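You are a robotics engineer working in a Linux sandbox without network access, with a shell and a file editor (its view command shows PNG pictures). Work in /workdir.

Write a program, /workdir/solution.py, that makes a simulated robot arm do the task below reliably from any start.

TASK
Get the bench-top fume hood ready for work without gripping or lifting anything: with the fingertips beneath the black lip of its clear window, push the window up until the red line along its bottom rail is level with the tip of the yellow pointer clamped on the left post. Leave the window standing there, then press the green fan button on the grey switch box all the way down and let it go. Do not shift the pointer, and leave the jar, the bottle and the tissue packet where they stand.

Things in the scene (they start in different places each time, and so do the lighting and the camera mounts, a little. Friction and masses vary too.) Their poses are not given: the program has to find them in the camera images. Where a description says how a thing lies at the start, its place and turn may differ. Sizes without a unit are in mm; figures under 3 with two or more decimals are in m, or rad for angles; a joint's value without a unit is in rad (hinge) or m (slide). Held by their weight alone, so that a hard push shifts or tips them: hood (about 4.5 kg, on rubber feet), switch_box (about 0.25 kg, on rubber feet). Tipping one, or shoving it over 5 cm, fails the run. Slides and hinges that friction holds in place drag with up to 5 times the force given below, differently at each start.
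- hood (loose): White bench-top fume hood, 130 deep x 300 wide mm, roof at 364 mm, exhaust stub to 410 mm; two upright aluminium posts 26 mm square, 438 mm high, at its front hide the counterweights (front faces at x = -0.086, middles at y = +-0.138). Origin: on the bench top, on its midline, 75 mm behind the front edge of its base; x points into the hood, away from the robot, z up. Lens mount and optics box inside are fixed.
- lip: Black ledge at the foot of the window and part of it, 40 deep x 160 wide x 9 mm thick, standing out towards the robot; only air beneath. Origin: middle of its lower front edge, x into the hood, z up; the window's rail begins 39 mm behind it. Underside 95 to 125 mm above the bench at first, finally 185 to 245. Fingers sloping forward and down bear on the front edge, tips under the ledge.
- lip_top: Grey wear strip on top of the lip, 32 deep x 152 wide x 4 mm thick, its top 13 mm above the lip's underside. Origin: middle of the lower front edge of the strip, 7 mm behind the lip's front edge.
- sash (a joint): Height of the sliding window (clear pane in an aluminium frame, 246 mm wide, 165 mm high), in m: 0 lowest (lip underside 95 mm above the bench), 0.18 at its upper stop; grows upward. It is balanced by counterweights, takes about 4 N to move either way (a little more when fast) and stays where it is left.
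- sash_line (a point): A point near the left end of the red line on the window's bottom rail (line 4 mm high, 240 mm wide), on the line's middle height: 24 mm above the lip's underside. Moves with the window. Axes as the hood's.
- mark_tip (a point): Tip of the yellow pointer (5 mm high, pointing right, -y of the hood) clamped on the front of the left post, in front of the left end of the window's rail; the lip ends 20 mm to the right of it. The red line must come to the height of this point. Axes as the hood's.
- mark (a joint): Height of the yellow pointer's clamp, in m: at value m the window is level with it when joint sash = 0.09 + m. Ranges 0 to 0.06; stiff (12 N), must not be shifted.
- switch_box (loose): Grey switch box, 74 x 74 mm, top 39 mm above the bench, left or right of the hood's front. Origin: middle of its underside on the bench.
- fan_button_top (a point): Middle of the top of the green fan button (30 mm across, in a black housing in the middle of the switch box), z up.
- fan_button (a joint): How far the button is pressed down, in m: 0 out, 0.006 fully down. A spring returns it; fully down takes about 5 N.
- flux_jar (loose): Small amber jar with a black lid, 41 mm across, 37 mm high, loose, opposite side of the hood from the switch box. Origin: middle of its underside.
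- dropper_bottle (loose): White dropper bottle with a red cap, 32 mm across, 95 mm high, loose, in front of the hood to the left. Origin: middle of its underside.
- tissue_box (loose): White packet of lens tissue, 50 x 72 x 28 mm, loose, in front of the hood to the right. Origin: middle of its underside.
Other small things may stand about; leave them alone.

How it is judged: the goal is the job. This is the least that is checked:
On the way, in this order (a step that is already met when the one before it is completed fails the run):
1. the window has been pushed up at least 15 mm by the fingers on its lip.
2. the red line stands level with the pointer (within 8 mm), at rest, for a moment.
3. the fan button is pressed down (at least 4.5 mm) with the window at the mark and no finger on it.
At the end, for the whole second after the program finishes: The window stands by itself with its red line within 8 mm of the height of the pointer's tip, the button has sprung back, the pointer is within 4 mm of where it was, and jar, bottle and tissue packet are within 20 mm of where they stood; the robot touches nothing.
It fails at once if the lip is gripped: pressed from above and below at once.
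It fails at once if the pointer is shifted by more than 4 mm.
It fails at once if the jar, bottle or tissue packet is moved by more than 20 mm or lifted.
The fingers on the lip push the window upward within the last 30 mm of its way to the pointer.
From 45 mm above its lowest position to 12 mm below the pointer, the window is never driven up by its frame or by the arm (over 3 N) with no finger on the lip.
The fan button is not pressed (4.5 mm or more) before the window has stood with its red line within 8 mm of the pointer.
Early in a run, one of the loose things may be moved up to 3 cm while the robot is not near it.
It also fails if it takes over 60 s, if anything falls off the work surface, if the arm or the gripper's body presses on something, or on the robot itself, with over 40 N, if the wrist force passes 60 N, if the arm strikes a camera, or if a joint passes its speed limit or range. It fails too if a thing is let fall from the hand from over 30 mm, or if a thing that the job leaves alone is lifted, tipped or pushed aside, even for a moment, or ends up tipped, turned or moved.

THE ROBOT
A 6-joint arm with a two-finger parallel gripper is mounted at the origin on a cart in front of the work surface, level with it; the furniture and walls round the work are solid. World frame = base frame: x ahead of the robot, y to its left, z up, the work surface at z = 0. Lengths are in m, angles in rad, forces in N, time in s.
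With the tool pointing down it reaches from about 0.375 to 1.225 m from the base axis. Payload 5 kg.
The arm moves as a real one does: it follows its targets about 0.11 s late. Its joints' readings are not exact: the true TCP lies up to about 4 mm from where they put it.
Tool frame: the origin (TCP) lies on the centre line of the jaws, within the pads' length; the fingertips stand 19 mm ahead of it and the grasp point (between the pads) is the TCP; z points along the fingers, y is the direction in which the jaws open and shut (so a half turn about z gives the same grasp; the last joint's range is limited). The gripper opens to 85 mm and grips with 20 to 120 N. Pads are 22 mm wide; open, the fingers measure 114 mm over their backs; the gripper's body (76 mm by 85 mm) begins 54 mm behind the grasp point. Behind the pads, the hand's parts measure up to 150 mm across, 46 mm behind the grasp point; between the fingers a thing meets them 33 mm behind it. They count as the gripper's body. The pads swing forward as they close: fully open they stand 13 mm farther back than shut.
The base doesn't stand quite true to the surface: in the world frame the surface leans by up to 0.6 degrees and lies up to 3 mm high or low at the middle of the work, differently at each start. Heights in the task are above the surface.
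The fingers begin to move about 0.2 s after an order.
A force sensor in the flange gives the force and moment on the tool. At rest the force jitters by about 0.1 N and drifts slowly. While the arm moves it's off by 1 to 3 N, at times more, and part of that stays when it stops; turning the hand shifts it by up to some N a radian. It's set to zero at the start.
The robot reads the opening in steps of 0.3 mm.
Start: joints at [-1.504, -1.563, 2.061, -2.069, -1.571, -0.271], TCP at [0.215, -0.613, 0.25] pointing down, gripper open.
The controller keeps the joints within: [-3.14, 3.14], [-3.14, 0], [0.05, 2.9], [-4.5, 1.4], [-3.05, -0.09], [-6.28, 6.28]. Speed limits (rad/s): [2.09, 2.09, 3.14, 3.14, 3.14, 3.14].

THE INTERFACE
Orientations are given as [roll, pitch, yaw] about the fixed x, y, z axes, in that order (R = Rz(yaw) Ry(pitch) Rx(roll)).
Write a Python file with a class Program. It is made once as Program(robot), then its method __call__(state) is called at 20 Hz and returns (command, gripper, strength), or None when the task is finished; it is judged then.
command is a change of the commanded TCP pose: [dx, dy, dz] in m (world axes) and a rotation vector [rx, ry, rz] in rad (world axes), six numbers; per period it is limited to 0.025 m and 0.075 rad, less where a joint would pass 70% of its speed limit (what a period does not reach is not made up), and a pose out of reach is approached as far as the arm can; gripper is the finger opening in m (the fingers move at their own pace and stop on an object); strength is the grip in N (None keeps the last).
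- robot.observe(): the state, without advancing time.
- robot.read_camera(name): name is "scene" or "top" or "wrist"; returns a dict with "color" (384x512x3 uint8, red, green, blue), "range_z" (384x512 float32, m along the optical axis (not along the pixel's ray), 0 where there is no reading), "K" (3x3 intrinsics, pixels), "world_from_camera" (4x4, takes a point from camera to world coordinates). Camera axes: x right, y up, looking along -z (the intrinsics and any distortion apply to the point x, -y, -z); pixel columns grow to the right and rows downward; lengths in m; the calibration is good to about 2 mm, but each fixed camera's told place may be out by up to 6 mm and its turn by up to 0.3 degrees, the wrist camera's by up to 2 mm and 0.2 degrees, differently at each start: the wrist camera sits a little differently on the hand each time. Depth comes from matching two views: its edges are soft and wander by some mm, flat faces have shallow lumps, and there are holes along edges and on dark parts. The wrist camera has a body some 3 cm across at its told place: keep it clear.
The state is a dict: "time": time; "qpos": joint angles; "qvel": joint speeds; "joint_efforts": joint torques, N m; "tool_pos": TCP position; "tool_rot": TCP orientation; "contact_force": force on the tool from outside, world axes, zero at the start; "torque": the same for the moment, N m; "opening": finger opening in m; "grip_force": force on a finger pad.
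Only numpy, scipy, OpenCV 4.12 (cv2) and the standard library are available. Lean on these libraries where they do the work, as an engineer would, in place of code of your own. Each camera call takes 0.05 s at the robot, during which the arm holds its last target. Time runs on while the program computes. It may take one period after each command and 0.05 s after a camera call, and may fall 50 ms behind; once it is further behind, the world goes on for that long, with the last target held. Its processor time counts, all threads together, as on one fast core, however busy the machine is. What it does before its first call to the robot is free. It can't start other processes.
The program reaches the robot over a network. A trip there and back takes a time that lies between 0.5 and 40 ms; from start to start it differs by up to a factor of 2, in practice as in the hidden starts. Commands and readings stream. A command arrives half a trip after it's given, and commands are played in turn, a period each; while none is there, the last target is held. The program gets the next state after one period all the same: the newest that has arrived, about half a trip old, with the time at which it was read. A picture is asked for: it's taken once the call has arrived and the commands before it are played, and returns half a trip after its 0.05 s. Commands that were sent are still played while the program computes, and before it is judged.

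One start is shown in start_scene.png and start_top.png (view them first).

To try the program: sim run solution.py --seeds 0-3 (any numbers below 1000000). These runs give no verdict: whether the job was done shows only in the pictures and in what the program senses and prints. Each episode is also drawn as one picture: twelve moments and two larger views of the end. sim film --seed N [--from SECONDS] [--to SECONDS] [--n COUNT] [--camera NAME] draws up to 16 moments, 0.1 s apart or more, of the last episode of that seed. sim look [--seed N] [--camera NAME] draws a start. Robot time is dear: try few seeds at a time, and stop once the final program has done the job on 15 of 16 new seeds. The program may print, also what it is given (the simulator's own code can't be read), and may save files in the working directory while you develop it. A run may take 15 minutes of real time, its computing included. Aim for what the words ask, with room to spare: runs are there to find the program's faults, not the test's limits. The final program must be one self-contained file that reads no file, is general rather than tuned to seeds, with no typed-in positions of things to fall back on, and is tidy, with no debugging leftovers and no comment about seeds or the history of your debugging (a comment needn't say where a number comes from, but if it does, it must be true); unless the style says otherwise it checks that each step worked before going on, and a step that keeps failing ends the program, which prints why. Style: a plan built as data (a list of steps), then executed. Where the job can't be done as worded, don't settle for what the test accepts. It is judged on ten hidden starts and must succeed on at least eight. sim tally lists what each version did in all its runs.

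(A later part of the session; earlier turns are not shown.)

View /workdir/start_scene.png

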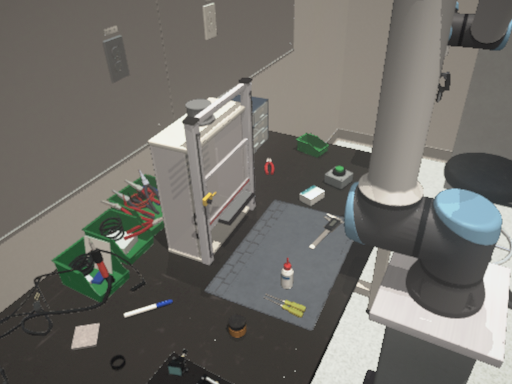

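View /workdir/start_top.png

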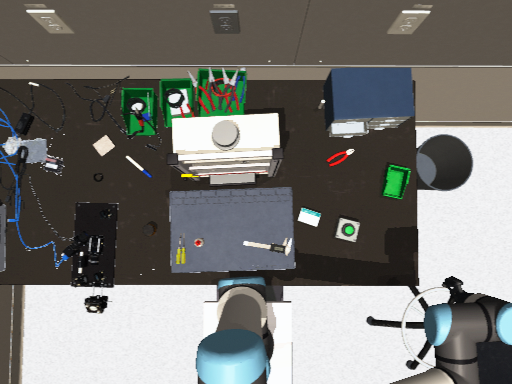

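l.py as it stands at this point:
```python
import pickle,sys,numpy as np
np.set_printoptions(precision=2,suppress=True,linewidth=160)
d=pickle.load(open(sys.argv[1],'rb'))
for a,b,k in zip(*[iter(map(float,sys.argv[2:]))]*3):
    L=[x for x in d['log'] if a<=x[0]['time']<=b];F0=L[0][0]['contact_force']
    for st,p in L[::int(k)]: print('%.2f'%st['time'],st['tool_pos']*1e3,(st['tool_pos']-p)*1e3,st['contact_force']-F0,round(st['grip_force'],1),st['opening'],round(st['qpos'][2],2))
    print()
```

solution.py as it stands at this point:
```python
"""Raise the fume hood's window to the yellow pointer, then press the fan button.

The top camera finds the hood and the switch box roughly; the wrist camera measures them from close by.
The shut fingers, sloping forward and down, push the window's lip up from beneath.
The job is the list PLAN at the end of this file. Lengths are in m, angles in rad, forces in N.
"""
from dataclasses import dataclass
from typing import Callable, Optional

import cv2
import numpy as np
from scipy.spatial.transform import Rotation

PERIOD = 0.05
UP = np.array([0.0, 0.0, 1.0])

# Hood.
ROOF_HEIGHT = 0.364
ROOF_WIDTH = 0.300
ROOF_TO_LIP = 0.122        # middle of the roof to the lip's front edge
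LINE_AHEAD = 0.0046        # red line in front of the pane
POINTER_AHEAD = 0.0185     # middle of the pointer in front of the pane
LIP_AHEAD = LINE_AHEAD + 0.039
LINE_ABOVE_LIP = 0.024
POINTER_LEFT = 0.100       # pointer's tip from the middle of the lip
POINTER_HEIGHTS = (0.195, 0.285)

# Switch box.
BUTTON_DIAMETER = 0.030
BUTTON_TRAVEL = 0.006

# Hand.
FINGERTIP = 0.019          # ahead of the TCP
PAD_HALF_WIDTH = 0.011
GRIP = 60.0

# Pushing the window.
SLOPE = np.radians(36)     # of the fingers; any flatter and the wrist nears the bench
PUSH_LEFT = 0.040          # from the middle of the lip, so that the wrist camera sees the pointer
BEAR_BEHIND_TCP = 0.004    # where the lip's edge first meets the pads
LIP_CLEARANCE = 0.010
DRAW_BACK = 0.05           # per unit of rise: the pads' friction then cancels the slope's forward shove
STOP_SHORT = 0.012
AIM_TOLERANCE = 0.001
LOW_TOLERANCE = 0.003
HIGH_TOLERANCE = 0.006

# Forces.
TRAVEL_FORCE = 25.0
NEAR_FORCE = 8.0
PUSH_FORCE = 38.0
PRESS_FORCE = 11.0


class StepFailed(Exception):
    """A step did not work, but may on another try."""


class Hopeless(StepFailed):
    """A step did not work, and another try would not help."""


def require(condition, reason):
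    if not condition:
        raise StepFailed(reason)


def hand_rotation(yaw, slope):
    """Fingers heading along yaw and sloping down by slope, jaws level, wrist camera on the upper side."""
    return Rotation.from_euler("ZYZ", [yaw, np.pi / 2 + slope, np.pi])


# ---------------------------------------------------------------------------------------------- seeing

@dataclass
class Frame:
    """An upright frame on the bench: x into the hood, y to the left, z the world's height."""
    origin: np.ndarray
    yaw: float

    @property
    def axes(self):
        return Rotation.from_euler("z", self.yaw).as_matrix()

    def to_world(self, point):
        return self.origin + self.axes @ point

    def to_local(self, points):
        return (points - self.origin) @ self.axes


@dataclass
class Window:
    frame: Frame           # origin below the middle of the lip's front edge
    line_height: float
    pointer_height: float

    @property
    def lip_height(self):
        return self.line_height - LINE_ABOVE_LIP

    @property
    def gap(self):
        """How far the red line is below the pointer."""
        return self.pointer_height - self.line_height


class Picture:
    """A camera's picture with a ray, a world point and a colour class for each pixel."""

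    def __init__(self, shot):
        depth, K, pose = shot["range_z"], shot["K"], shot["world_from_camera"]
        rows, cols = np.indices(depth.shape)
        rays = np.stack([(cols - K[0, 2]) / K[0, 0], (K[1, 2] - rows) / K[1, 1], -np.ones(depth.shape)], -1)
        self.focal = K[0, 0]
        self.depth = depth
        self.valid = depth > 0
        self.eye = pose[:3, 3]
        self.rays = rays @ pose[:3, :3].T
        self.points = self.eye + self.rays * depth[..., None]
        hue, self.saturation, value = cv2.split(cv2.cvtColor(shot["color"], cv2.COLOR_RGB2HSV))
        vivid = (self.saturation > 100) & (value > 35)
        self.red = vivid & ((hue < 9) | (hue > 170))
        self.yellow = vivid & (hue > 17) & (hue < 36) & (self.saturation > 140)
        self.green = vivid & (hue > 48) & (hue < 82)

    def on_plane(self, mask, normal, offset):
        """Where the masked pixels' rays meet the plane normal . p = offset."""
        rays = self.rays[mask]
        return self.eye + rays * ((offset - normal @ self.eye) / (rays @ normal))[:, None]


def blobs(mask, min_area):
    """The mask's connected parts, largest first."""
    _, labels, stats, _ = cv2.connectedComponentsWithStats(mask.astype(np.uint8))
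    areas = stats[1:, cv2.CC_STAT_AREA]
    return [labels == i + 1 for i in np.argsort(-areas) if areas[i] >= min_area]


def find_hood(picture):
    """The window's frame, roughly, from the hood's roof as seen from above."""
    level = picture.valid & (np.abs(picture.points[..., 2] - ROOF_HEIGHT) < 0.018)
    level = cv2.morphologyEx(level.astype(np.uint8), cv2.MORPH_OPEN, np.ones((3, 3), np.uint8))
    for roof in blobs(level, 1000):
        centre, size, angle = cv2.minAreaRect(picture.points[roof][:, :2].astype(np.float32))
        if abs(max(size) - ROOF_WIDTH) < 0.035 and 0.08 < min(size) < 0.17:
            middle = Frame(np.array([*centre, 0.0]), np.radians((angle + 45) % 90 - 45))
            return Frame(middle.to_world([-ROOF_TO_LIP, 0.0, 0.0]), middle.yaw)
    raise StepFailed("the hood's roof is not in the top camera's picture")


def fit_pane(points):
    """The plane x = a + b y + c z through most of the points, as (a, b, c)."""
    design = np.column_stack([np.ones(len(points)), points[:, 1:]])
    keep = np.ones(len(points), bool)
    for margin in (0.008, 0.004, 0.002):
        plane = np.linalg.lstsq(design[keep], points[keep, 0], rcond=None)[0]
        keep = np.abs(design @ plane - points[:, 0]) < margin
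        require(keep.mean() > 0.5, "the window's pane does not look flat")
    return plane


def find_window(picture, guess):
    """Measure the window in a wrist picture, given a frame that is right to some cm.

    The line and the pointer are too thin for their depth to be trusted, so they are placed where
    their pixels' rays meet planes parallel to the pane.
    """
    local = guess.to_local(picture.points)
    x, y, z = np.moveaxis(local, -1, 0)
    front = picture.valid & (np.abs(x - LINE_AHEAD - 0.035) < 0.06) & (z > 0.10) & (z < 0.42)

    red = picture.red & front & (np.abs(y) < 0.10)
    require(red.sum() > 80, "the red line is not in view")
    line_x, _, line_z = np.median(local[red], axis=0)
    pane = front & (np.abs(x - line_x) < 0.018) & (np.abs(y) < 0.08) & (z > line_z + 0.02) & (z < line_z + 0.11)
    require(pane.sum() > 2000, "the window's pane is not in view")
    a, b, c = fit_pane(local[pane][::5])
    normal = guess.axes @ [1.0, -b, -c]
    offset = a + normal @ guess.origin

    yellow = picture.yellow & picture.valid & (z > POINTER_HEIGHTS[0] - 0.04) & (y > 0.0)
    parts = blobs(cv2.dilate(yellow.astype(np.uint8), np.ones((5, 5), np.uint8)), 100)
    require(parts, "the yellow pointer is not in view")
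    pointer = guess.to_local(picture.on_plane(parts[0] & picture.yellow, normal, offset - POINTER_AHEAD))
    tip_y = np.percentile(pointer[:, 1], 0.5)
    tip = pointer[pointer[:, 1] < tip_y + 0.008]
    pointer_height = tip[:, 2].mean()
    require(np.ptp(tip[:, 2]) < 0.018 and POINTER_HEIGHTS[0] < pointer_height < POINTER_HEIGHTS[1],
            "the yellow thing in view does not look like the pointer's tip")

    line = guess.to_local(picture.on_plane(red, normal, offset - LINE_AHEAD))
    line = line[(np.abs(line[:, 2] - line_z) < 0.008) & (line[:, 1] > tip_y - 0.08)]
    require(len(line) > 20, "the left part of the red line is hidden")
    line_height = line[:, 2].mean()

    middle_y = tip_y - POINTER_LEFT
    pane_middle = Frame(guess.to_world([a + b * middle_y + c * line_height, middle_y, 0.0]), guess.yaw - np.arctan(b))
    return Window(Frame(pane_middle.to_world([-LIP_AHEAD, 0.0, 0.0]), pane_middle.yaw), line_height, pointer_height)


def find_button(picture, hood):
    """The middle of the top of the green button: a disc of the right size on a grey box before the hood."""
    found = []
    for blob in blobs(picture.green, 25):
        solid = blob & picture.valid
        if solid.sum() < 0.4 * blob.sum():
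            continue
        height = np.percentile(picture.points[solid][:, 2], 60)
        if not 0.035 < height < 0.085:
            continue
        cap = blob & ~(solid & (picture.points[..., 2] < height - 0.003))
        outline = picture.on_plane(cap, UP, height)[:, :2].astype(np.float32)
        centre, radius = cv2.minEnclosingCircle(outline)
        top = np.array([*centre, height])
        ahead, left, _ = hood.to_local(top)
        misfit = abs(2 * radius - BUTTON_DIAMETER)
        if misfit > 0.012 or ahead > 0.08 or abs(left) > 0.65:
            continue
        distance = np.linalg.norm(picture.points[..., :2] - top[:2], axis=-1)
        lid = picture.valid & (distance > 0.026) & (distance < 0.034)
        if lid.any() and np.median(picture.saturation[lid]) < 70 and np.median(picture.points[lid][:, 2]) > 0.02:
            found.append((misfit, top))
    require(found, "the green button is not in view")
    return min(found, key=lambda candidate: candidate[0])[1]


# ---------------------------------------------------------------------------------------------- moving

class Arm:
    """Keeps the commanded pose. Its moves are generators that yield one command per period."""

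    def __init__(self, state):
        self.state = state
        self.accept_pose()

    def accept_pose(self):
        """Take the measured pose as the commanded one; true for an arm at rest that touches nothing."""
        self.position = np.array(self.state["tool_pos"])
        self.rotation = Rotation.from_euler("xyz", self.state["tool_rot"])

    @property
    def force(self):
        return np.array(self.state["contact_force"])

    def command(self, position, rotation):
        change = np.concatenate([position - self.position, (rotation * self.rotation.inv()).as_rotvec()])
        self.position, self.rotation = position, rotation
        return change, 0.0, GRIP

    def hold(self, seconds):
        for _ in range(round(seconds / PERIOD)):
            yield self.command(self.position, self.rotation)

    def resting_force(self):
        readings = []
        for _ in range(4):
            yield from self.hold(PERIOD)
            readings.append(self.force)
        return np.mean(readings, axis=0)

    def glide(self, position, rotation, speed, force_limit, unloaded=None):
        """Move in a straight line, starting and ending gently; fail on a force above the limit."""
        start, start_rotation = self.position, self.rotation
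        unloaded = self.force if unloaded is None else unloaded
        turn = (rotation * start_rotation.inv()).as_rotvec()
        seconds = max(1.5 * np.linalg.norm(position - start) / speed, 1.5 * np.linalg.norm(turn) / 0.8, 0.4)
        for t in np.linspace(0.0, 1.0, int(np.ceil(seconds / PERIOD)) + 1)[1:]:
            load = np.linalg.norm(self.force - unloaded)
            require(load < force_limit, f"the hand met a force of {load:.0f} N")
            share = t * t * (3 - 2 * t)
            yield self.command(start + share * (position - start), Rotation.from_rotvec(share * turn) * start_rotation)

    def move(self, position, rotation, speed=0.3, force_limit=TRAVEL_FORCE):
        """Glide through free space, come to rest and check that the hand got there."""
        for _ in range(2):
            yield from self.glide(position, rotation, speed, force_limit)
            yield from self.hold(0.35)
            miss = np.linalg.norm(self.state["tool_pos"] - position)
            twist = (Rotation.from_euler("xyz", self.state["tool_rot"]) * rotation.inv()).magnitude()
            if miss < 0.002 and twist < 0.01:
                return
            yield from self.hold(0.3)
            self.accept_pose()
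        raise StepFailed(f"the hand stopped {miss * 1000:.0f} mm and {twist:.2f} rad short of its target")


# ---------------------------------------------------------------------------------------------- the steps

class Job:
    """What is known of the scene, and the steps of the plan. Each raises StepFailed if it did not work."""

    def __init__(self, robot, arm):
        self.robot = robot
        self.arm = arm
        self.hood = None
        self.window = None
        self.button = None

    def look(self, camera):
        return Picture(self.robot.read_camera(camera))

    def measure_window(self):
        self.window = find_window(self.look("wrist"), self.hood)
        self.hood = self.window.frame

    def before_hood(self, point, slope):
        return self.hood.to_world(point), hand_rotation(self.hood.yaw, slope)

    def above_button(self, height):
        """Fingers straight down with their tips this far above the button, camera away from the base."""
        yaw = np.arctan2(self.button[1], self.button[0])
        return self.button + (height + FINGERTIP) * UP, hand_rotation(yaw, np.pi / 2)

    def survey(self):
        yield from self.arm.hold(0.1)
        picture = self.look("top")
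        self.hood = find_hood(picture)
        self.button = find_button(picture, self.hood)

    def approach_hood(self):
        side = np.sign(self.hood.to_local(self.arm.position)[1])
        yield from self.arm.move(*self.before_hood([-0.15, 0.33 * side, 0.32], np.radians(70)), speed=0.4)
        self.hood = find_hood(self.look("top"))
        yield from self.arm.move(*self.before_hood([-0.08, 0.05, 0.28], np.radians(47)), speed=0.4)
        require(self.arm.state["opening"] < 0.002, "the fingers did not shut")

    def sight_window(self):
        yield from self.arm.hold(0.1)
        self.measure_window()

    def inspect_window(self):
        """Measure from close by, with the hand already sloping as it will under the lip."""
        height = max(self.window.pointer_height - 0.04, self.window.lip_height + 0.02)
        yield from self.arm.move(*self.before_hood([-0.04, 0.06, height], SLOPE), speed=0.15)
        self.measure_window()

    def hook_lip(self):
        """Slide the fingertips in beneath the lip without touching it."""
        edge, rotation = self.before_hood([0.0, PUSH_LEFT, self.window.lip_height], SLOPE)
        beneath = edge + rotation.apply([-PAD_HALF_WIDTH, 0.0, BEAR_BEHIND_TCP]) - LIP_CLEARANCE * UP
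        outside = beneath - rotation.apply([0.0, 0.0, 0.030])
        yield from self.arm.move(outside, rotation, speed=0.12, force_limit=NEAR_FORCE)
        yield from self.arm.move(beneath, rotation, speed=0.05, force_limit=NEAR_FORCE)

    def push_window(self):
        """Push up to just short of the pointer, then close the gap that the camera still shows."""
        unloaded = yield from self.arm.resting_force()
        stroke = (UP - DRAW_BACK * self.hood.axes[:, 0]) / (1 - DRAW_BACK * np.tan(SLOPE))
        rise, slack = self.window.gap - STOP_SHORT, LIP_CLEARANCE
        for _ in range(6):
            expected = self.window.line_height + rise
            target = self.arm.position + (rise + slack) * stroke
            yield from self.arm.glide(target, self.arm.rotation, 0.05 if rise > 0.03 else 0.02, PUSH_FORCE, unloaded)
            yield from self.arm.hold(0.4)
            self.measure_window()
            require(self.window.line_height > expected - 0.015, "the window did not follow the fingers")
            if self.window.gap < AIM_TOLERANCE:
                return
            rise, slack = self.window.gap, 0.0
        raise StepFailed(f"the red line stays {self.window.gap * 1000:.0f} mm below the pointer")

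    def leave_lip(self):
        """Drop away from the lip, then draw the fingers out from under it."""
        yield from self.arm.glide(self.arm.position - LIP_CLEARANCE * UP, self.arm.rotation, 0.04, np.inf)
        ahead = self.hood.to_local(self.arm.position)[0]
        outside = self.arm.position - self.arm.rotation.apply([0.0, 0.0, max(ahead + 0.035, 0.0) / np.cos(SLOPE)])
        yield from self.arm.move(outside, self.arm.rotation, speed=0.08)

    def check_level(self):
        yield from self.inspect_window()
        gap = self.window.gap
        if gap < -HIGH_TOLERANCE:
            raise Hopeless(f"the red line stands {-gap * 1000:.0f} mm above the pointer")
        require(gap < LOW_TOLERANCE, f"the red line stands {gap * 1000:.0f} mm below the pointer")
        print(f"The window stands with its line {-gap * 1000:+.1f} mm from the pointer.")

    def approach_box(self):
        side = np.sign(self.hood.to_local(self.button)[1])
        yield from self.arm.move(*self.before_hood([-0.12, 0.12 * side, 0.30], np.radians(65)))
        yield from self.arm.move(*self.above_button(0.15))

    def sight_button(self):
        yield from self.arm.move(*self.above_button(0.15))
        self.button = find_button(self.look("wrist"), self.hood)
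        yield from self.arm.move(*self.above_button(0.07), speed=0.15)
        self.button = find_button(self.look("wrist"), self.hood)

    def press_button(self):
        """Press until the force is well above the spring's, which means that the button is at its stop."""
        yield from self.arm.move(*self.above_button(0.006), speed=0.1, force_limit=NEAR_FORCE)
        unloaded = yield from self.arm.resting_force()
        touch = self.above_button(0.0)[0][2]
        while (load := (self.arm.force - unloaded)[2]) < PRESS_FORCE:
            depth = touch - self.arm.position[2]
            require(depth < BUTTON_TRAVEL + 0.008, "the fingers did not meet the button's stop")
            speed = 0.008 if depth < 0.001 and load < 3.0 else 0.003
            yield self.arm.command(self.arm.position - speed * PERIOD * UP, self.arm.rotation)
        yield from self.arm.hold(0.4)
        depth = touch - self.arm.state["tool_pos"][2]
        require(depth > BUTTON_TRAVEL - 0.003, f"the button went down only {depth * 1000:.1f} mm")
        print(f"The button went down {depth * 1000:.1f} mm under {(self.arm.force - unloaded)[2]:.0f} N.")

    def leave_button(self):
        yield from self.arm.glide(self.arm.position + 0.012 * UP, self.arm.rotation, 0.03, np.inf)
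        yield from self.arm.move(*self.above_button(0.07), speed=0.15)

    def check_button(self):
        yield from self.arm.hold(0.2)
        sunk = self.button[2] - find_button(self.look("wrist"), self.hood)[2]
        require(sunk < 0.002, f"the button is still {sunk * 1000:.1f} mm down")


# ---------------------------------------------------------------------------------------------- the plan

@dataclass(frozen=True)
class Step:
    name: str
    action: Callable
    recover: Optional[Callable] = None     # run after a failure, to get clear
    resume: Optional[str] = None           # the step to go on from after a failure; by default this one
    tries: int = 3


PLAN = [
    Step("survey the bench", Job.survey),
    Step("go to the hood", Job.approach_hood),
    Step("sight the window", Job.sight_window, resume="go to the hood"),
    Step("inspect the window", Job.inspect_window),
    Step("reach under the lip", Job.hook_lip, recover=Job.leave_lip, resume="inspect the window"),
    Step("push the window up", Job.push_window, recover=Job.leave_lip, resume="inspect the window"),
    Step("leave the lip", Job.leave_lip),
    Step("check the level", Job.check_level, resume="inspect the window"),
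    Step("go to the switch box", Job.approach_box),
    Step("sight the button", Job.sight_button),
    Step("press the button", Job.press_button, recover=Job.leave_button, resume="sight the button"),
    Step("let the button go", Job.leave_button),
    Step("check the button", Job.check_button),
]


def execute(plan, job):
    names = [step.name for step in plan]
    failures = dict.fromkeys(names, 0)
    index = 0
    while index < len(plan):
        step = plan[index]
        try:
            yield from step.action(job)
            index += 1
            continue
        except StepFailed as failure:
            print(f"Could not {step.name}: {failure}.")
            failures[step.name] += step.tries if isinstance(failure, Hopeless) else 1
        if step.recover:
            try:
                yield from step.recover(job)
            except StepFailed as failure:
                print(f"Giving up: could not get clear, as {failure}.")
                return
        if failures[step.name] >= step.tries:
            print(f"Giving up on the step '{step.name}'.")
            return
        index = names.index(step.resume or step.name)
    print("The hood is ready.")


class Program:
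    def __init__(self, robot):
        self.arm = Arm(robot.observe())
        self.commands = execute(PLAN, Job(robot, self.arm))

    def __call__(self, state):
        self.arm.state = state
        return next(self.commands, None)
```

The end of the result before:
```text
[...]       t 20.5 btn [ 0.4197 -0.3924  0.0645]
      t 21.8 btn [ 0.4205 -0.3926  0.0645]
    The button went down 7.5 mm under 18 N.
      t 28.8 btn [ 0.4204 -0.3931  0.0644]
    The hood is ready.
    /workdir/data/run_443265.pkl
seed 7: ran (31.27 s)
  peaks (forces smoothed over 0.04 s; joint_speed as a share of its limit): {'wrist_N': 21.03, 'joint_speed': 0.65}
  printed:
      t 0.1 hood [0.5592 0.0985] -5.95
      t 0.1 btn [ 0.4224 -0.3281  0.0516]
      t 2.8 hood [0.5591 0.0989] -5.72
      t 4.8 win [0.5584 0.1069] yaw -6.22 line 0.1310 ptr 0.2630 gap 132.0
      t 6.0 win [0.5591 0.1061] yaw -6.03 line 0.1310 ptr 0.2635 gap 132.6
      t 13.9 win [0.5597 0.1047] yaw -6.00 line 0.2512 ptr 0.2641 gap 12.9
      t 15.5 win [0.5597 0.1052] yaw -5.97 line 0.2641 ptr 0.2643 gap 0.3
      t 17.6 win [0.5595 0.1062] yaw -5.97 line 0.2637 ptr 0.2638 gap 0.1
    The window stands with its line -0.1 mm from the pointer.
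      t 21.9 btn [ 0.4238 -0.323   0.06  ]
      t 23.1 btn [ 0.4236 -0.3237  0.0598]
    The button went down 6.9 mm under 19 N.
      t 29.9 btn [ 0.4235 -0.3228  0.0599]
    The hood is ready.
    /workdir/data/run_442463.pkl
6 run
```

```bash
cd /workdir; cat > b.py <<'E'
import pickle,glob,numpy as np,sys,os
np.set_printoptions(precision=1,suppress=True,linewidth=160)
for n in sorted(glob.glob('data/run_*'),key=os.path.getmtime):
    L=[s for s,_ in pickle.load(open(n,'rb'))['log']]
    t=np.array([s['time'] for s in L]);g=np.array([s['grip_force'] for s in L]);p=np.array([s['tool_pos'] for s in L]);F=np.array([s['contact_force'] for s in L]);q=np.array([s['qpos'] for s in L]);qv=np.array([s['qvel'] for s in L])
    btn=(abs(p[:,1])>.25)&(p[:,2]<.11);i=np.nonzero(btn&(g>.2))[0]
    j=np.nonzero(~btn&(g>.2)&(t>5))[0]
    k=i[np.argmin(abs(p[i[:len(i)*2//3],2]-(p[i,2].min()+.001)))]
    sp=abs(qv)/[2.09,2.09,3.14,3.14,3.14,3.14];a=np.unravel_index(sp.argmax(),sp.shape)
    print(n,'travel %.1f'%((p[i[0]-1,2]-p[i,2].min())*1e3),'F 1mm before',F[k]-F[i[0]-3],'lift F',np.median(F[j],0)-F[j[0]-8:j[0]-2].mean(0),'g %.1f'%np.median(g[j]),'q3 %.2f'%q[:,2].max(),'q4 %.2f'%q[:,3].min(),'fast joint',a[1],'t %.1f'%t[a[0]],'gfree %.2f'%g[(t>2)&(t<7)].max())
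E
python3 b.py; python3 l.py data/run_458985.pkl 23 26 2
```

```text
data/run_460381.pkl travel 6.7 F 1mm before [-2.1 -1.2  4.2] lift F [ 1.1  0.2 -4.4] g 1.5 q3 2.80 q4 -4.09 fast joint 3 t 18.6 gfree 0.00
data/run_448569.pkl travel 6.7 F 1mm before [-2.3 -1.1  4.4] lift F [ 1.  -0.1 -4.5] g 1.5 q3 2.77 q4 -4.11 fast joint 0 t 3.9 gfree 0.00
data/run_434650.pkl travel 6.6 F 1mm before [-0.9  1.6  4.3] lift F [ 1.2  0.2 -4.4] g 1.5 q3 2.84 q4 -4.17 fast joint 3 t 18.0 gfree 0.00
data/run_431696.pkl travel 6.6 F 1mm before [-1.9 -0.9  4.4] lift F [ 1.1 -0.3 -4.4] g 1.5 q3 2.76 q4 -4.14 fast joint 0 t 3.9 gfree 0.00
data/run_424978.pkl travel 6.8 F 1mm before [-2.1 -0.1  4.3] lift F [ 0.7 -0.3 -4.5] g 1.6 q3 2.75 q4 -4.18 fast joint 0 t 4.2 gfree 0.00
data/run_458985.pkl travel 6.5 F 1mm before [-2.3 -0.9  4.4] lift F [ 0.7  0.4 -4.7] g 1.6 q3 2.73 q4 -4.11 fast joint 0 t 3.8 gfree 0.00
data/run_443265.pkl travel 6.5 F 1mm before [-1.7  1.9  4.6] lift F [ 0.7 -0.1 -4.5] g 1.5 q3 2.82 q4 -4.06 fast joint 3 t 16.9 gfree 0.00
data/run_442463.pkl travel 6.7 F 1mm before [-1.1  2.1  3.7] lift F [ 0.5 -0.4 -4.4] g 1.6 q3 2.73 q4 -4.13 fast joint 0 t 3.9 gfree 0.00
23.03 [447.58 351.71  86.1 ] [-0.04 -0.02  0.02] [0. 0. 0.] 0.0 0.0 2.35
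23.13 [447.6  351.72  86.08] [-0.01 -0.01 -0.  ] [-0.19 -0.02  0.44] 0.0 0.0 2.35
23.23 [447.61 351.73  86.09] [-0. -0.  0.] [-0.02 -0.04  0.18] 0.0 0.0 2.35
23.33 [447.61 351.73  86.08] [-0.01 -0.01  0.4 ] [ 0.32 -0.14  0.34] 0.0 0.0 2.35
23.43 [447.62 351.73  86.04] [ 0.01 -0.    1.16] [-0.29 -0.12  0.37] 0.0 0.0 2.35
23.53 [447.63 351.74  85.54] [0.02 0.01 1.46] [-0.61  0.09  0.2 ] 0.0 0.0 2.35
23.63 [447.62 351.73  84.78] [ 0.  -0.   1.5] [-0.05 -0.17 -0.42] 0.0 0.0 2.35
23.73 [447.61 351.73  83.98] [-0.  -0.   1.5] [-0.14 -0.45  0.91] 0.0 0.0 2.35
23.83 [447.62 351.73  83.19] [ 0.   -0.    1.51] [-0.23 -0.35  0.74] 0.0 0.0 2.35
23.93 [447.64 351.74  82.41] [0.02 0.01 1.53] [-1.12 -0.65  1.66] 0.7 0.0 2.35
24.03 [447.64 351.74  81.63] [0.03 0.01 1.55] [-1.37 -0.28  2.36] 1.0 0.0 2.35
24.13 [447.64 351.75  80.85] [0.03 0.01 1.57] [-1.31 -0.68  2.44] 1.2 0.0 2.36
24.23 [447.64 351.75  80.05] [0.03 0.01 1.32] [-1.63 -1.05  3.24] 1.4 0.0 2.36
24.33 [447.65 351.75  79.29] [0.03 0.02 0.86] [-2.2  -0.25  3.44] 1.6 0.0 2.36
24.43 [447.65 351.75  78.82] [0.03 0.01 0.68] [-1.55 -0.97  3.46] 1.8 0.0 2.36
24.53 [447.65 351.75  78.49] [0.03 0.02 0.66] [-2.41 -0.9   3.99] 1.9 0.0 2.36
24.63 [447.65 351.75  78.2 ] [0.03 0.02 0.67] [-2.58 -0.85  3.78] 2.0 0.0 2.36
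24.73 [447.65 351.76  77.9 ] [0.04 0.02 0.67] [-1.99 -0.83  4.13] 2.0 0.0 2.36
24.83 [447.65 351.75  77.6 ] [0.03 0.02 0.67] [-2.33 -0.86  4.3 ] 2.1 0.0 2.36
24.93 [447.66 351.76  77.31] [0.04 0.02 0.68] [-2.58 -0.97  4.32] 2.2 0.0 2.36
25.03 [447.65 351.76  77.  ] [0.04 0.02 0.67] [-2.63 -0.91  4.59] 2.3 0.0 2.36
25.13 [447.66 351.76  76.72] [0.04 0.02 0.69] [-2.21 -0.77  5.05] 2.4 0.0 2.36
25.23 [447.71 351.77  76.49] [0.1  0.04 0.76] [-4.69 -1.61 10.78] 5.2 0.0 2.36
25.33 [447.8  351.82  76.35] [0.19 0.08 0.62] [-7.37 -3.08 16.27] 8.1 0.0 2.36
25.43 [447.86 351.85  76.27] [0.24 0.11 0.54] [-9.19 -3.96 19.77] 9.7 0.0 2.36
25.53 [447.86 351.85  76.27] [0.25 0.12 0.53] [-9.35 -4.18 19.69] 9.9 0.0 2.36
25.63 [447.86 351.85  76.27] [0.25 0.12 0.54] [-9.09 -4.12 20.16] 9.9 0.0 2.36
25.73 [447.87 351.86  76.27] [ 0.26  0.12 -0.35] [-9.56 -3.98 19.94] 9.9 0.0 2.36
25.83 [447.81 351.82  76.4 ] [ 0.2   0.09 -2.44] [-7.14 -3.09 14.14] 7.2 0.0 2.36
25.93 [447.65 351.76  77.28] [ 0.04  0.02 -4.45] [-2.14 -1.02  4.13] 2.2 0.0 2.36
```

```bash
cd /workdir; cat > bo.py <<'E'
import pickle,glob,numpy as np,os,solution as S,kin
from scipy.spatial.transform import Rotation as Ro
np.set_printoptions(precision=3,suppress=True,linewidth=160)
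for n in sorted(glob.glob('data/run_*'),key=os.path.getmtime):
    d=pickle.load(open(n,'rb'));out=[]
    for t,c,f in d['shots'][:2]:
        p=S.Picture(f);h=S.find_hood(p);P=p.points
        m=p.red&(P[...,0]>.3)&(P[...,0]<.52)&(P[...,1]>0)&(P[...,1]<.35)&p.valid
        b=p.on_plane(m,S.UP,.08).mean(0);out.append(b)
    best=9
    for s,_ in d['log']:
        if abs(s['tool_pos'][1])>.25: continue
        R=Ro.from_euler('xyz',s['tool_rot']).as_matrix();tip=(np.r_[b[:2],.097]-s['tool_pos'])@R
        z=np.clip(tip[2],-.27,-.046);best=min(best,np.hypot(max(np.hypot(*tip[:2])-.047,0),tip[2]-z))
    print(n,out[0][:2],out[1][:2],'hood frame',h.to_local(b)[:2],'clear %.3f'%best)
E
python3 bo.py
```

```text
data/run_460381.pkl [0.417 0.179] [0.418 0.179] hood frame [-0.14   0.176] clear 0.104
data/run_448569.pkl [0.443 0.244] [0.443 0.245] hood frame [-0.181  0.243] clear 0.175
data/run_434650.pkl [0.436 0.151] [0.436 0.151] hood frame [-0.119  0.212] clear 0.119
data/run_431696.pkl [0.433 0.196] [0.433 0.195] hood frame [-0.159  0.126] clear 0.072
data/run_424978.pkl [0.435 0.169] [0.435 0.169] hood frame [-0.138  0.081] clear 0.027
data/run_458985.pkl [0.423 0.253] [0.423 0.253] hood frame [-0.19   0.196] clear 0.144
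data/run_443265.pkl [0.403 0.166] [0.404 0.163] hood frame [-0.181  0.21 ] clear 0.152
data/run_442463.pkl [0.386 0.196] [0.386 0.192] hood frame [-0.181  0.075] clear 0.052
```

```bash
cd /workdir; cat > ed.py <<'E'
import re
s=open('solution.py').read()
def rep(a,b):
    global s
    assert s.count(a)==1,a
    s=s.replace(a,b)
def between(a,b,new):
    global s
    i=s.index(a);j=s.index(b,i);s=s[:i]+new+s[j:]
rep('''# Switch box.
BUTTON_DIAMETER = 0.030
BUTTON_TRAVEL = 0.006
''','''# Other things.
BUTTON_DIAMETER = 0.030
BUTTON_TRAVEL = 0.006
BOTTLE_HEIGHT = 0.095
''')
rep('''PAD_HALF_WIDTH = 0.011
''','''PAD_HALF_WIDTH = 0.011
BODY_RADIUS = 0.047        # of a cylinder round the gripper's body and the last joint
BODY_START = 0.046         # behind the TCP
WRIST_BEHIND = 0.270       # the fifth joint's axis behind the TCP
''')
between('SLOPE = np.radians(36)','BEAR_BEHIND_TCP','''SLOPES = np.radians([37, 41, 45, 49])  # of the fingers; any flatter and the wrist nears the bench
PUSH_PLACES = (0.0, -0.045, 0.045)     # to the left of the middle of the lip
OBSTACLE_CLEARANCE = 0.035
WRIST_FROM_BASE = 0.262    # any nearer to the base's axis and the arm folds up too tightly
''')
rep('STOP_SHORT = 0.012','STOP_SHORT = 0.010')
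rep('PRESS_FORCE = 11.0','PRESS_FORCE = 10.0\nTOUCH_FORCE = 0.3          # on a finger pad')
rep('''def fit_pane(points):''','''def find_obstacles(picture, hood):
    """Points on top of whatever stands tall before the hood. Depth misses a thin tip, so each is given
    at least the bottle's height."""
    x, y, z = np.moveaxis(hood.to_local(picture.points), -1, 0)
    tall = picture.valid & (x > -0.24) & (x < -0.04) & (np.abs(y) < 0.2) & (z > 0.05) & (z < 0.15)
    tall = cv2.morphologyEx(tall.astype(np.uint8), cv2.MORPH_OPEN, np.ones((3, 3), np.uint8))
    points = picture.points[tall > 0]
    points[:, 2] = np.maximum(points[:, 2], BOTTLE_HEIGHT)
    return points


def fit_pane(points):''')
between('def find_window(','def find_button(','''class WindowView:
    """The window in a wrist picture, in a frame that is right to some cm.

    The line and the pointer are too thin for their depth to be trusted, so they are placed where
    their pixels' rays meet planes parallel to the pane.
    """

    def __init__(self, picture, frame):
        self.picture, self.frame = picture, frame
        self.local = frame.to_local(picture.points)
        x, y, z = np.moveaxis(self.local, -1, 0)
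        front = picture.valid & (np.abs(x - LIP_AHEAD) < 0.06) & (np.abs(y) < 0.10) & (z > 0.10)

        red = picture.red & front
        require(red.sum() > 80, "the red line is not in view")
        line_x, _, line_z = np.median(self.local[red], axis=0)
        pane = front & (np.abs(x - line_x) < 0.018) & (np.abs(y) < 0.08) & (z > line_z + 0.02) & (z < line_z + 0.11)
        require(pane.sum() > 2000, "the window's pane is not in view")
        self.pane = fit_pane(self.local[pane][::5])

        line = self.before_pane(red, LINE_AHEAD)
        line = line[np.abs(line[:, 2] - line_z) < 0.008]
        require(len(line) > 60, "the red line does not lie on the window")
        self.line_height = line[line[:, 1] > line[:, 1].max() - 0.07, 2].mean()

    def before_pane(self, mask, distance):
        a, b, c = self.pane
        normal = self.frame.axes @ [1.0, -b, -c]
        return self.frame.to_local(self.picture.on_plane(mask, normal, a + normal @ self.frame.origin - distance))

    def pointer_tip(self):
        """The tip's y and its height."""
        _, y, z = np.moveaxis(self.local, -1, 0)
        yellow = self.picture.yellow & self.picture.valid & (z > POINTER_HEIGHTS[0] - 0.04) & (y > 0.0)
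        parts = blobs(cv2.dilate(yellow.astype(np.uint8), np.ones((5, 5), np.uint8)), 100)
        require(parts, "the yellow pointer is not in view")
        pointer = self.before_pane(parts[0] & self.picture.yellow, POINTER_AHEAD)
        tip_y = np.percentile(pointer[:, 1], 0.5)
        heights = pointer[pointer[:, 1] < tip_y + 0.008, 2]
        require(np.ptp(heights) < 0.024 and POINTER_HEIGHTS[0] < heights.mean() < POINTER_HEIGHTS[1],
                "the yellow thing in view does not look like the pointer's tip")
        return tip_y, heights.mean()

    def window(self):
        a, b, c = self.pane
        tip_y, pointer_height = self.pointer_tip()
        y = tip_y - POINTER_LEFT
        middle = Frame(self.frame.to_world([a + b * y + c * self.line_height, y, 0.0]), self.frame.yaw - np.arctan(b))
        return Window(Frame(middle.to_world([-LIP_AHEAD, 0.0, 0.0]), middle.yaw), self.line_height, pointer_height)


''')
rep('''class Arm:
''','''def pose_beneath_lip(window, slope, place):
    """The hand's pose with its pads a little below the lip's front edge."""
    rotation = hand_rotation(window.frame.yaw, slope)
    below_edge = window.frame.to_world([0.0, place, window.lip_height - LIP_CLEARANCE])
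    return below_edge + rotation.apply([-PAD_HALF_WIDTH, 0.0, BEAR_BEHIND_TCP]), rotation


def choose_stance(window, obstacles):
    """The flattest slope, and the place on the lip, that keep the hand clear of obstacles and of the base."""
    def room(stance):
        position, rotation = pose_beneath_lip(window, *stance)
        wrist = position - rotation.apply([0.0, 0.0, WRIST_BEHIND + INSERTION])
        x, y, z = ((obstacles - position) @ rotation.as_matrix()).T
        distances = np.hypot(np.maximum(np.hypot(x, y) - BODY_RADIUS, 0.0), np.maximum(z + BODY_START, 0.0))
        return min(np.hypot(*wrist[:2]) - WRIST_FROM_BASE, distances.min(initial=1.0) - OBSTACLE_CLEARANCE, 0.0)

    return max(itertools.product(SLOPES, PUSH_PLACES), key=room)


class Arm:
''')
rep('from dataclasses import','import itertools\nfrom dataclasses import')
rep('LIP_CLEARANCE = 0.010\n','LIP_CLEARANCE = 0.010\nINSERTION = 0.030          # how far the fingers slide in along their length\n')
rep('np.linalg.norm(turn) / 0.8','np.linalg.norm(turn) / 0.65')
rep('''        self.window = None
''','''        self.obstacles = None
        self.window = None
        self.slope = None
        self.place = None
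''')
rep('find_window(self.look("wrist"), self.hood)','WindowView(self.look("wrist"), self.hood).window()')
between('    def approach_hood','    def check_level','''    def approach_hood(self):
        """Stop on the way to look again from above, in case something has been moved."""
        yield from self.arm.move(*self.before_hood([-0.15, -0.33, 0.32], np.radians(70)))
        picture = self.look("top")
        self.hood = find_hood(picture)
        self.obstacles = find_obstacles(picture, self.hood)
        yield from self.arm.move(*self.before_hood([-0.08, 0.05, 0.28], np.radians(47)))
        require(self.arm.state["opening"] < 0.002, "the fingers did not shut")

    def sight_window(self):
        yield from self.arm.hold(0.1)
        self.measure_window()
        self.slope, self.place = choose_stance(self.window, self.obstacles)

    def inspect_window(self):
        """Measure from close by, with the hand sloping as it does under the lip."""
        height = max(self.window.pointer_height - 0.04, self.window.lip_height + 0.02)
        yield from self.arm.move(*self.before_hood([-0.04, 0.07, height], self.slope), speed=0.15)
        self.measure_window()

    def hook_lip(self):
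        """Slide the fingertips in beneath the lip without touching it."""
        beneath, rotation = pose_beneath_lip(self.window, self.slope, self.place)
        outside = beneath - rotation.apply([0.0, 0.0, INSERTION])
        yield from self.arm.move(outside, rotation, speed=0.12, force_limit=NEAR_FORCE)
        yield from self.arm.move(beneath, rotation, speed=0.05, force_limit=NEAR_FORCE)

    def push_window(self):
        """Push up to just short of the pointer, then close the gap that the camera still shows."""
        unloaded = yield from self.arm.resting_force()
        stroke = (UP - DRAW_BACK * self.hood.axes[:, 0]) / (1 - DRAW_BACK * np.tan(self.slope))
        rise, slack = self.window.gap - STOP_SHORT, LIP_CLEARANCE
        for _ in range(8):
            expected = self.window.line_height + rise
            target = self.arm.position + (rise + slack) * stroke
            yield from self.arm.glide(target, self.arm.rotation, 0.05 if rise > 0.03 else 0.02, PUSH_FORCE, unloaded)
            yield from self.arm.hold(0.4)
            self.window.line_height = WindowView(self.look("wrist"), self.hood).line_height
            require(self.window.line_height > expected - 0.015, "the window did not follow the fingers")
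            if self.window.gap < AIM_TOLERANCE:
                return
            rise, slack = self.window.gap, 0.0
        raise StepFailed(f"the red line stays {self.window.gap * 1000:.0f} mm below the pointer")

    def draw_fingers_out(self):
        depth = max(self.hood.to_local(self.arm.position)[0] + 0.035, 0.0)
        outside = self.arm.position - self.arm.rotation.apply([0.0, 0.0, depth / np.cos(self.slope)])
        yield from self.arm.move(outside, self.arm.rotation, speed=0.08)

    def leave_lip(self):
        yield from self.arm.glide(self.arm.position - LIP_CLEARANCE * UP, self.arm.rotation, 0.04, np.inf)
        yield from self.arm.hold(0.2)
        yield from self.draw_fingers_out()

''')
between('    def press_button','    def leave_button','''    def press_button(self):
        """Press until the force stays well above the spring's, which means that the button is at its stop."""
        yield from self.arm.move(*self.above_button(0.008), speed=0.1, force_limit=NEAR_FORCE)
        unloaded = yield from self.arm.resting_force()
        lowest = self.above_button(-BUTTON_TRAVEL - 0.008)[0][2]
        touched_at, held = None, 0.0
        while held < 0.5:
            require(self.arm.position[2] > lowest, "the fingers did not meet the button's stop")
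            load = (self.arm.force - unloaded)[2]
            if touched_at is None and (self.arm.state["grip_force"] > TOUCH_FORCE or load > PRESS_FORCE / 2):
                touched_at = self.arm.state["tool_pos"][2]
            if load > PRESS_FORCE:
                speed, held = 0.0, held + PERIOD
            else:
                speed, held = 0.008 if touched_at is None else 0.0025, 0.0
            yield self.arm.command(self.arm.position - speed * PERIOD * UP, self.arm.rotation)
        travel = touched_at - self.arm.state["tool_pos"][2]
        require(travel > BUTTON_TRAVEL - 0.001, f"the button went down only {travel * 1000:.1f} mm")
        print(f"The button went down {travel * 1000:.1f} mm, to its stop.")

''')
rep('Job.hook_lip, recover=Job.leave_lip','Job.hook_lip, recover=Job.draw_fingers_out')
open('solution.py','w').write(s)
w=open('wrap.txt').read()
i=w.index('_fw=');j=w.index('_fb=')
w=w[:i]+'''_WV=WindowView
class WindowView(_WV):
    def __init__(s,p,g):
        super().__init__(p,g); print('  t %.1f line %.4f pane %.4f'%(_r.t,s.line_height,s.pane[0]+s.pane[2]*s.line_height),end='\\n')
    def window(s):
        w=super().window(); print('      win',np.round(w.frame.origin[:2],4),'yaw %.2f ptr %.4f gap %.1f'%(np.degrees(w.frame.yaw),w.pointer_height,w.gap*1e3)); return w
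_cs=choose_stance
def choose_stance(w,o):
    c=_cs(w,o); print('  stance',round(np.degrees(c[0])),c[1],len(o)); return c
'''+w[j:]
open('wrap.txt','w').write(w)
E
python3 ed.py; cat > off2.py <<'E'
import pickle,glob,numpy as np,os,solution as S,cv2
np.set_printoptions(precision=3,suppress=True,linewidth=160)
for n in sorted(glob.glob('data/run_*'),key=os.path.getmtime):
    d=pickle.load(open(n,'rb'));sh=d['shots']
    p=S.Picture(sh[1][2]);h=S.find_hood(p);o=S.find_obstacles(p,h);l=h.to_local(o)
    v=S.WindowView(S.Picture(sh[2][2]),h);w=v.window();st=S.choose_stance(w,o)
    p2=S.Picture(sh[2][2]);sat=[]
    for k in(0,-3,-2):
        p=S.Picture(sh[k][2]);b=S.find_button(p,h);dd=np.linalg.norm(p.points[...,:2]-b[:2],axis=-1);val=sh[k][2]['color'].max(-1)
        sat.append((int(np.median(p.saturation[p.valid&(dd>.026)&(dd<.034)])),int(np.median(p.saturation[p.valid&(dd<.012)])),int(np.percentile(val[p.valid&(dd<.012)],10))))
    L=d['log'];t=np.array([s['time'] for s,_ in L]);F=np.array([s['contact_force'] for s,_ in L]);m=(t>sh[3][0])&(t<sh[3][0]+2.5)
    print(n[-10:],len(o),(l.min(0)[:2],l.max(0)[:2]) if len(o) else '',round(np.degrees(st[0])),st[1],sat,'red',(p2.red&(abs(v.local[...,1])<.1)&(v.local[...,2]>.1)).sum(),'dF %.1f'%np.linalg.norm(F[m]-F[m][0],axis=1).max())
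E
python3 off2.py
```

```text
460381.pkl 28 (array([-0.147,  0.166]), array([-0.13 ,  0.185])) 37 0.0 [(24, 211, 202), (13, 15, 54), (13, 18, 51)] red 541 dF 2.0
448569.pkl 0  37 0.0 [(14, 186, 181), (26, 27, 45), (23, 23, 46)] red 608 dF 2.2
434650.pkl 0  37 0.0 [(12, 185, 228), (17, 23, 32), (15, 20, 35)] red 562 dF 1.3
431696.pkl 56 (array([-0.173,  0.11 ]), array([-0.148,  0.142])) 37 0.0 [(20, 158, 205), (18, 25, 29), (13, 17, 40)] red 626 dF 2.1
424978.pkl 36 (array([-0.152,  0.073]), array([-0.127,  0.092])) 37 0.0 [(21, 184, 245), (18, 26, 28), (14, 22, 47)] red 525 dF 2.2
458985.pkl 42 (array([-0.199,  0.181]), array([-0.177,  0.2  ])) 37 0.0 [(6, 196, 215), (17, 17, 36), (11, 19, 38)] red 545 dF 1.5
443265.pkl 0  37 0.0 [(2, 185, 236), (20, 25, 29), (16, 21, 29)] red 629 dF 2.1
442463.pkl 27 (array([-0.19 ,  0.063]), array([-0.176,  0.08 ])) 37 0.0 [(11, 194, 238), (18, 28, 25), (11, 26, 25)] red 591 dF 2.1
```

```bash
cd /workdir; python3 - <<'E'
s=open('solution.py').read()
a="lid = picture.valid & (distance > 0.026) & (distance < 0.034)"
assert a in s
s=s.replace(a,a+" & (picture.points[..., 2] < height)")
open('solution.py','w').write(s)
E
sed -i 's/p.valid&(dd/p.valid\&(p.points[...,2]<.075)\&(dd/g' off2.py; python3 off2.py
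cat solution.py wrap.txt > dev.py
# steepest stance, far side of the lip, and a first push that deliberately stops 5 mm low
cp dev.py dev2.py; cat >> dev2.py <<'E'
def choose_stance(w,o): return SLOPES[-1], -0.045
_iw=Job.hook_lip; _n=[0]
def _hook(s):
    _n[0]+=1
    if _n[0]==1: s.window.pointer_height-=0.005
    yield from _iw(s)
PLAN[4]=Step("reach under the lip",_hook,Job.draw_fingers_out,"inspect the window")
E
sim run dev2.py --seeds 7-8; python3 b.py | tail -2
```

```text
460381.pkl 28 (array([-0.147,  0.166]), array([-0.13 ,  0.185])) 37 0.0 [(24, 211, 202), (13, 150, 165), (13, 160, 162)] red 541 dF 2.0
448569.pkl 0  37 0.0 [(14, 186, 181), (3, 173, 202), (2, 177, 125)] red 608 dF 2.2
434650.pkl 0  37 0.0 [(12, 185, 228), (14, 185, 105), (13, 184, 110)] red 562 dF 1.3
431696.pkl 56 (array([-0.173,  0.11 ]), array([-0.148,  0.142])) 37 0.0 [(20, 158, 205), (8, 179, 183), (7, 174, 216)] red 626 dF 2.1
424978.pkl 36 (array([-0.152,  0.073]), array([-0.127,  0.092])) 37 0.0 [(21, 184, 245), (17, 159, 137), (14, 158, 187)] red 525 dF 2.2
458985.pkl 42 (array([-0.199,  0.181]), array([-0.177,  0.2  ])) 37 0.0 [(6, 196, 215), (5, 153, 150), (5, 162, 153)] red 545 dF 1.5
443265.pkl 0  37 0.0 [(2, 185, 236), (1, 170, 206), (1, 175, 155)] red 629 dF 2.1
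442463.pkl 27 (array([-0.19 ,  0.063]), array([-0.176,  0.08 ])) 37 0.0 [(11, 194, 238), (9, 189, 94), (9, 191, 95)] red 591 dF 2.1
seed 7: ran (44.62 s)
  peaks (forces smoothed over 0.04 s; joint_speed as a share of its limit): {'wrist_N': 18.11, 'joint_speed': 0.5}
  printed:
      t 0.1 hood [0.5592 0.0985] -5.95
      t 0.1 btn [ 0.4224 -0.3281  0.0516]
      t 3.3 hood [0.5598 0.1009] -5.71
      t 5.8 line 0.1312 pane 0.0417
          win [0.5585 0.1068] yaw -6.19 ptr 0.2636 gap 132.4
      t 7.0 line 0.1318 pane 0.0442
          win [0.5589 0.1059] yaw -6.11 ptr 0.2638 gap 132.0
      t 15.4 line 0.2485 pane 0.0443
      t 16.7 line 0.2587 pane 0.0443
      t 20.0 line 0.2584 pane 0.0438
          win [0.5592 0.1061] yaw -6.06 ptr 0.2640 gap 5.6
    Could not check the level: the red line stands 6 mm below the pointer.
      t 20.8 line 0.2583 pane 0.0437
          win [0.5593 0.1061] yaw -6.08 ptr 0.2637 gap 5.5
      t 25.1 line 0.2586 pane 0.0439
      t 26.0 line 0.2589 pane 0.0441
      t 26.9 line 0.2638 pane 0.0440
      t 30.3 line 0.2634 pane 0.0435
          win [0.5592 0.106 ] yaw -6.06 ptr 0.2637 gap 0.3
    The window stands with its line -0.3 mm from the pointer.
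      t 34.6 btn [ 0.4237 -0.3231  0.06  ]
      t 35.8 btn [ 0.4238 -0.3234  0.0598]
    The button went down 6.3 mm, to its stop.
      t 43.2 btn [ 0.424  -0.3234  0.0599]
    The hood is ready.
    /workdir/data/run_442463.pkl
seed 8: ran (44.43 s, 0.12 s of it while the program computed)
  peaks (forces smoothed over 0.04 s; joint_speed as a share of its limit): {'wrist_N': 18.63, 'joint_speed': 0.4}
  printed:
      t 0.1 hood [0.5681 0.0252] 6.54
      t 0.1 btn [ 0.434  -0.3841  0.0621]
      t 3.8 hood [0.5682 0.0295] 5.64
      t 6.3 line 0.1451 pane 0.0421
          win [0.5661 0.0353] yaw 6.61 ptr 0.2304 gap 85.3
      t 7.8 line 0.1446 pane 0.0439
          win [0.5665 0.0343] yaw 6.67 ptr 0.2307 gap 86.1
      t 14.4 line 0.2140 pane 0.0448
      t 15.8 line 0.2258 pane 0.0448
      t 19.1 line 0.2246 pane 0.0441
          win [0.567  0.0347] yaw 6.70 ptr 0.2305 gap 5.9
    Could not check the level: the red line stands 6 mm below the pointer.
      t 19.9 line 0.2246 pane 0.0436
          win [0.567  0.0347] yaw 6.70 ptr 0.2308 gap 6.2
      t 24.2 line 0.2257 pane 0.0441
      t 25.2 line 0.2257 pane 0.0442
      t 26.1 line 0.2300 pane 0.0443
      t 29.5 line 0.2288 pane 0.0436
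          win [0.567  0.0348] yaw 6.67 ptr 0.2307 gap 1.9
    The window stands with its line -1.9 mm from the pointer.
      t 34.4 btn [ 0.4384 -0.3785  0.0611]
      t 35.6 btn [ 0.439  -0.3798  0.061 ]
    The button went down 6.3 mm, to its stop.
      t 43.0 btn [ 0.4393 -0.3797  0.0611]
    The hood is ready.
    /workdir/data/run_428799.pkl
seed 7 drawn, picture: /workdir/pics/film_16_7.png
seed 8 drawn, picture: /workdir/pics/film_16_8.png
2 run
data/run_442463.pkl travel 6.7 F 1mm before [-0.9  1.   4.4] lift F [-0.5  0.1 -4.6] g 1.6 q3 2.75 q4 -3.68 fast joint 0 t 4.7 gfree 0.00
data/run_428799.pkl travel 6.7 F 1mm before [-1.2  1.5  4.4] lift F [-0.4  0.1 -4.6] g 1.5 q3 2.74 q4 -3.47 fast joint 3 t 30.1 gfree 0.00
```

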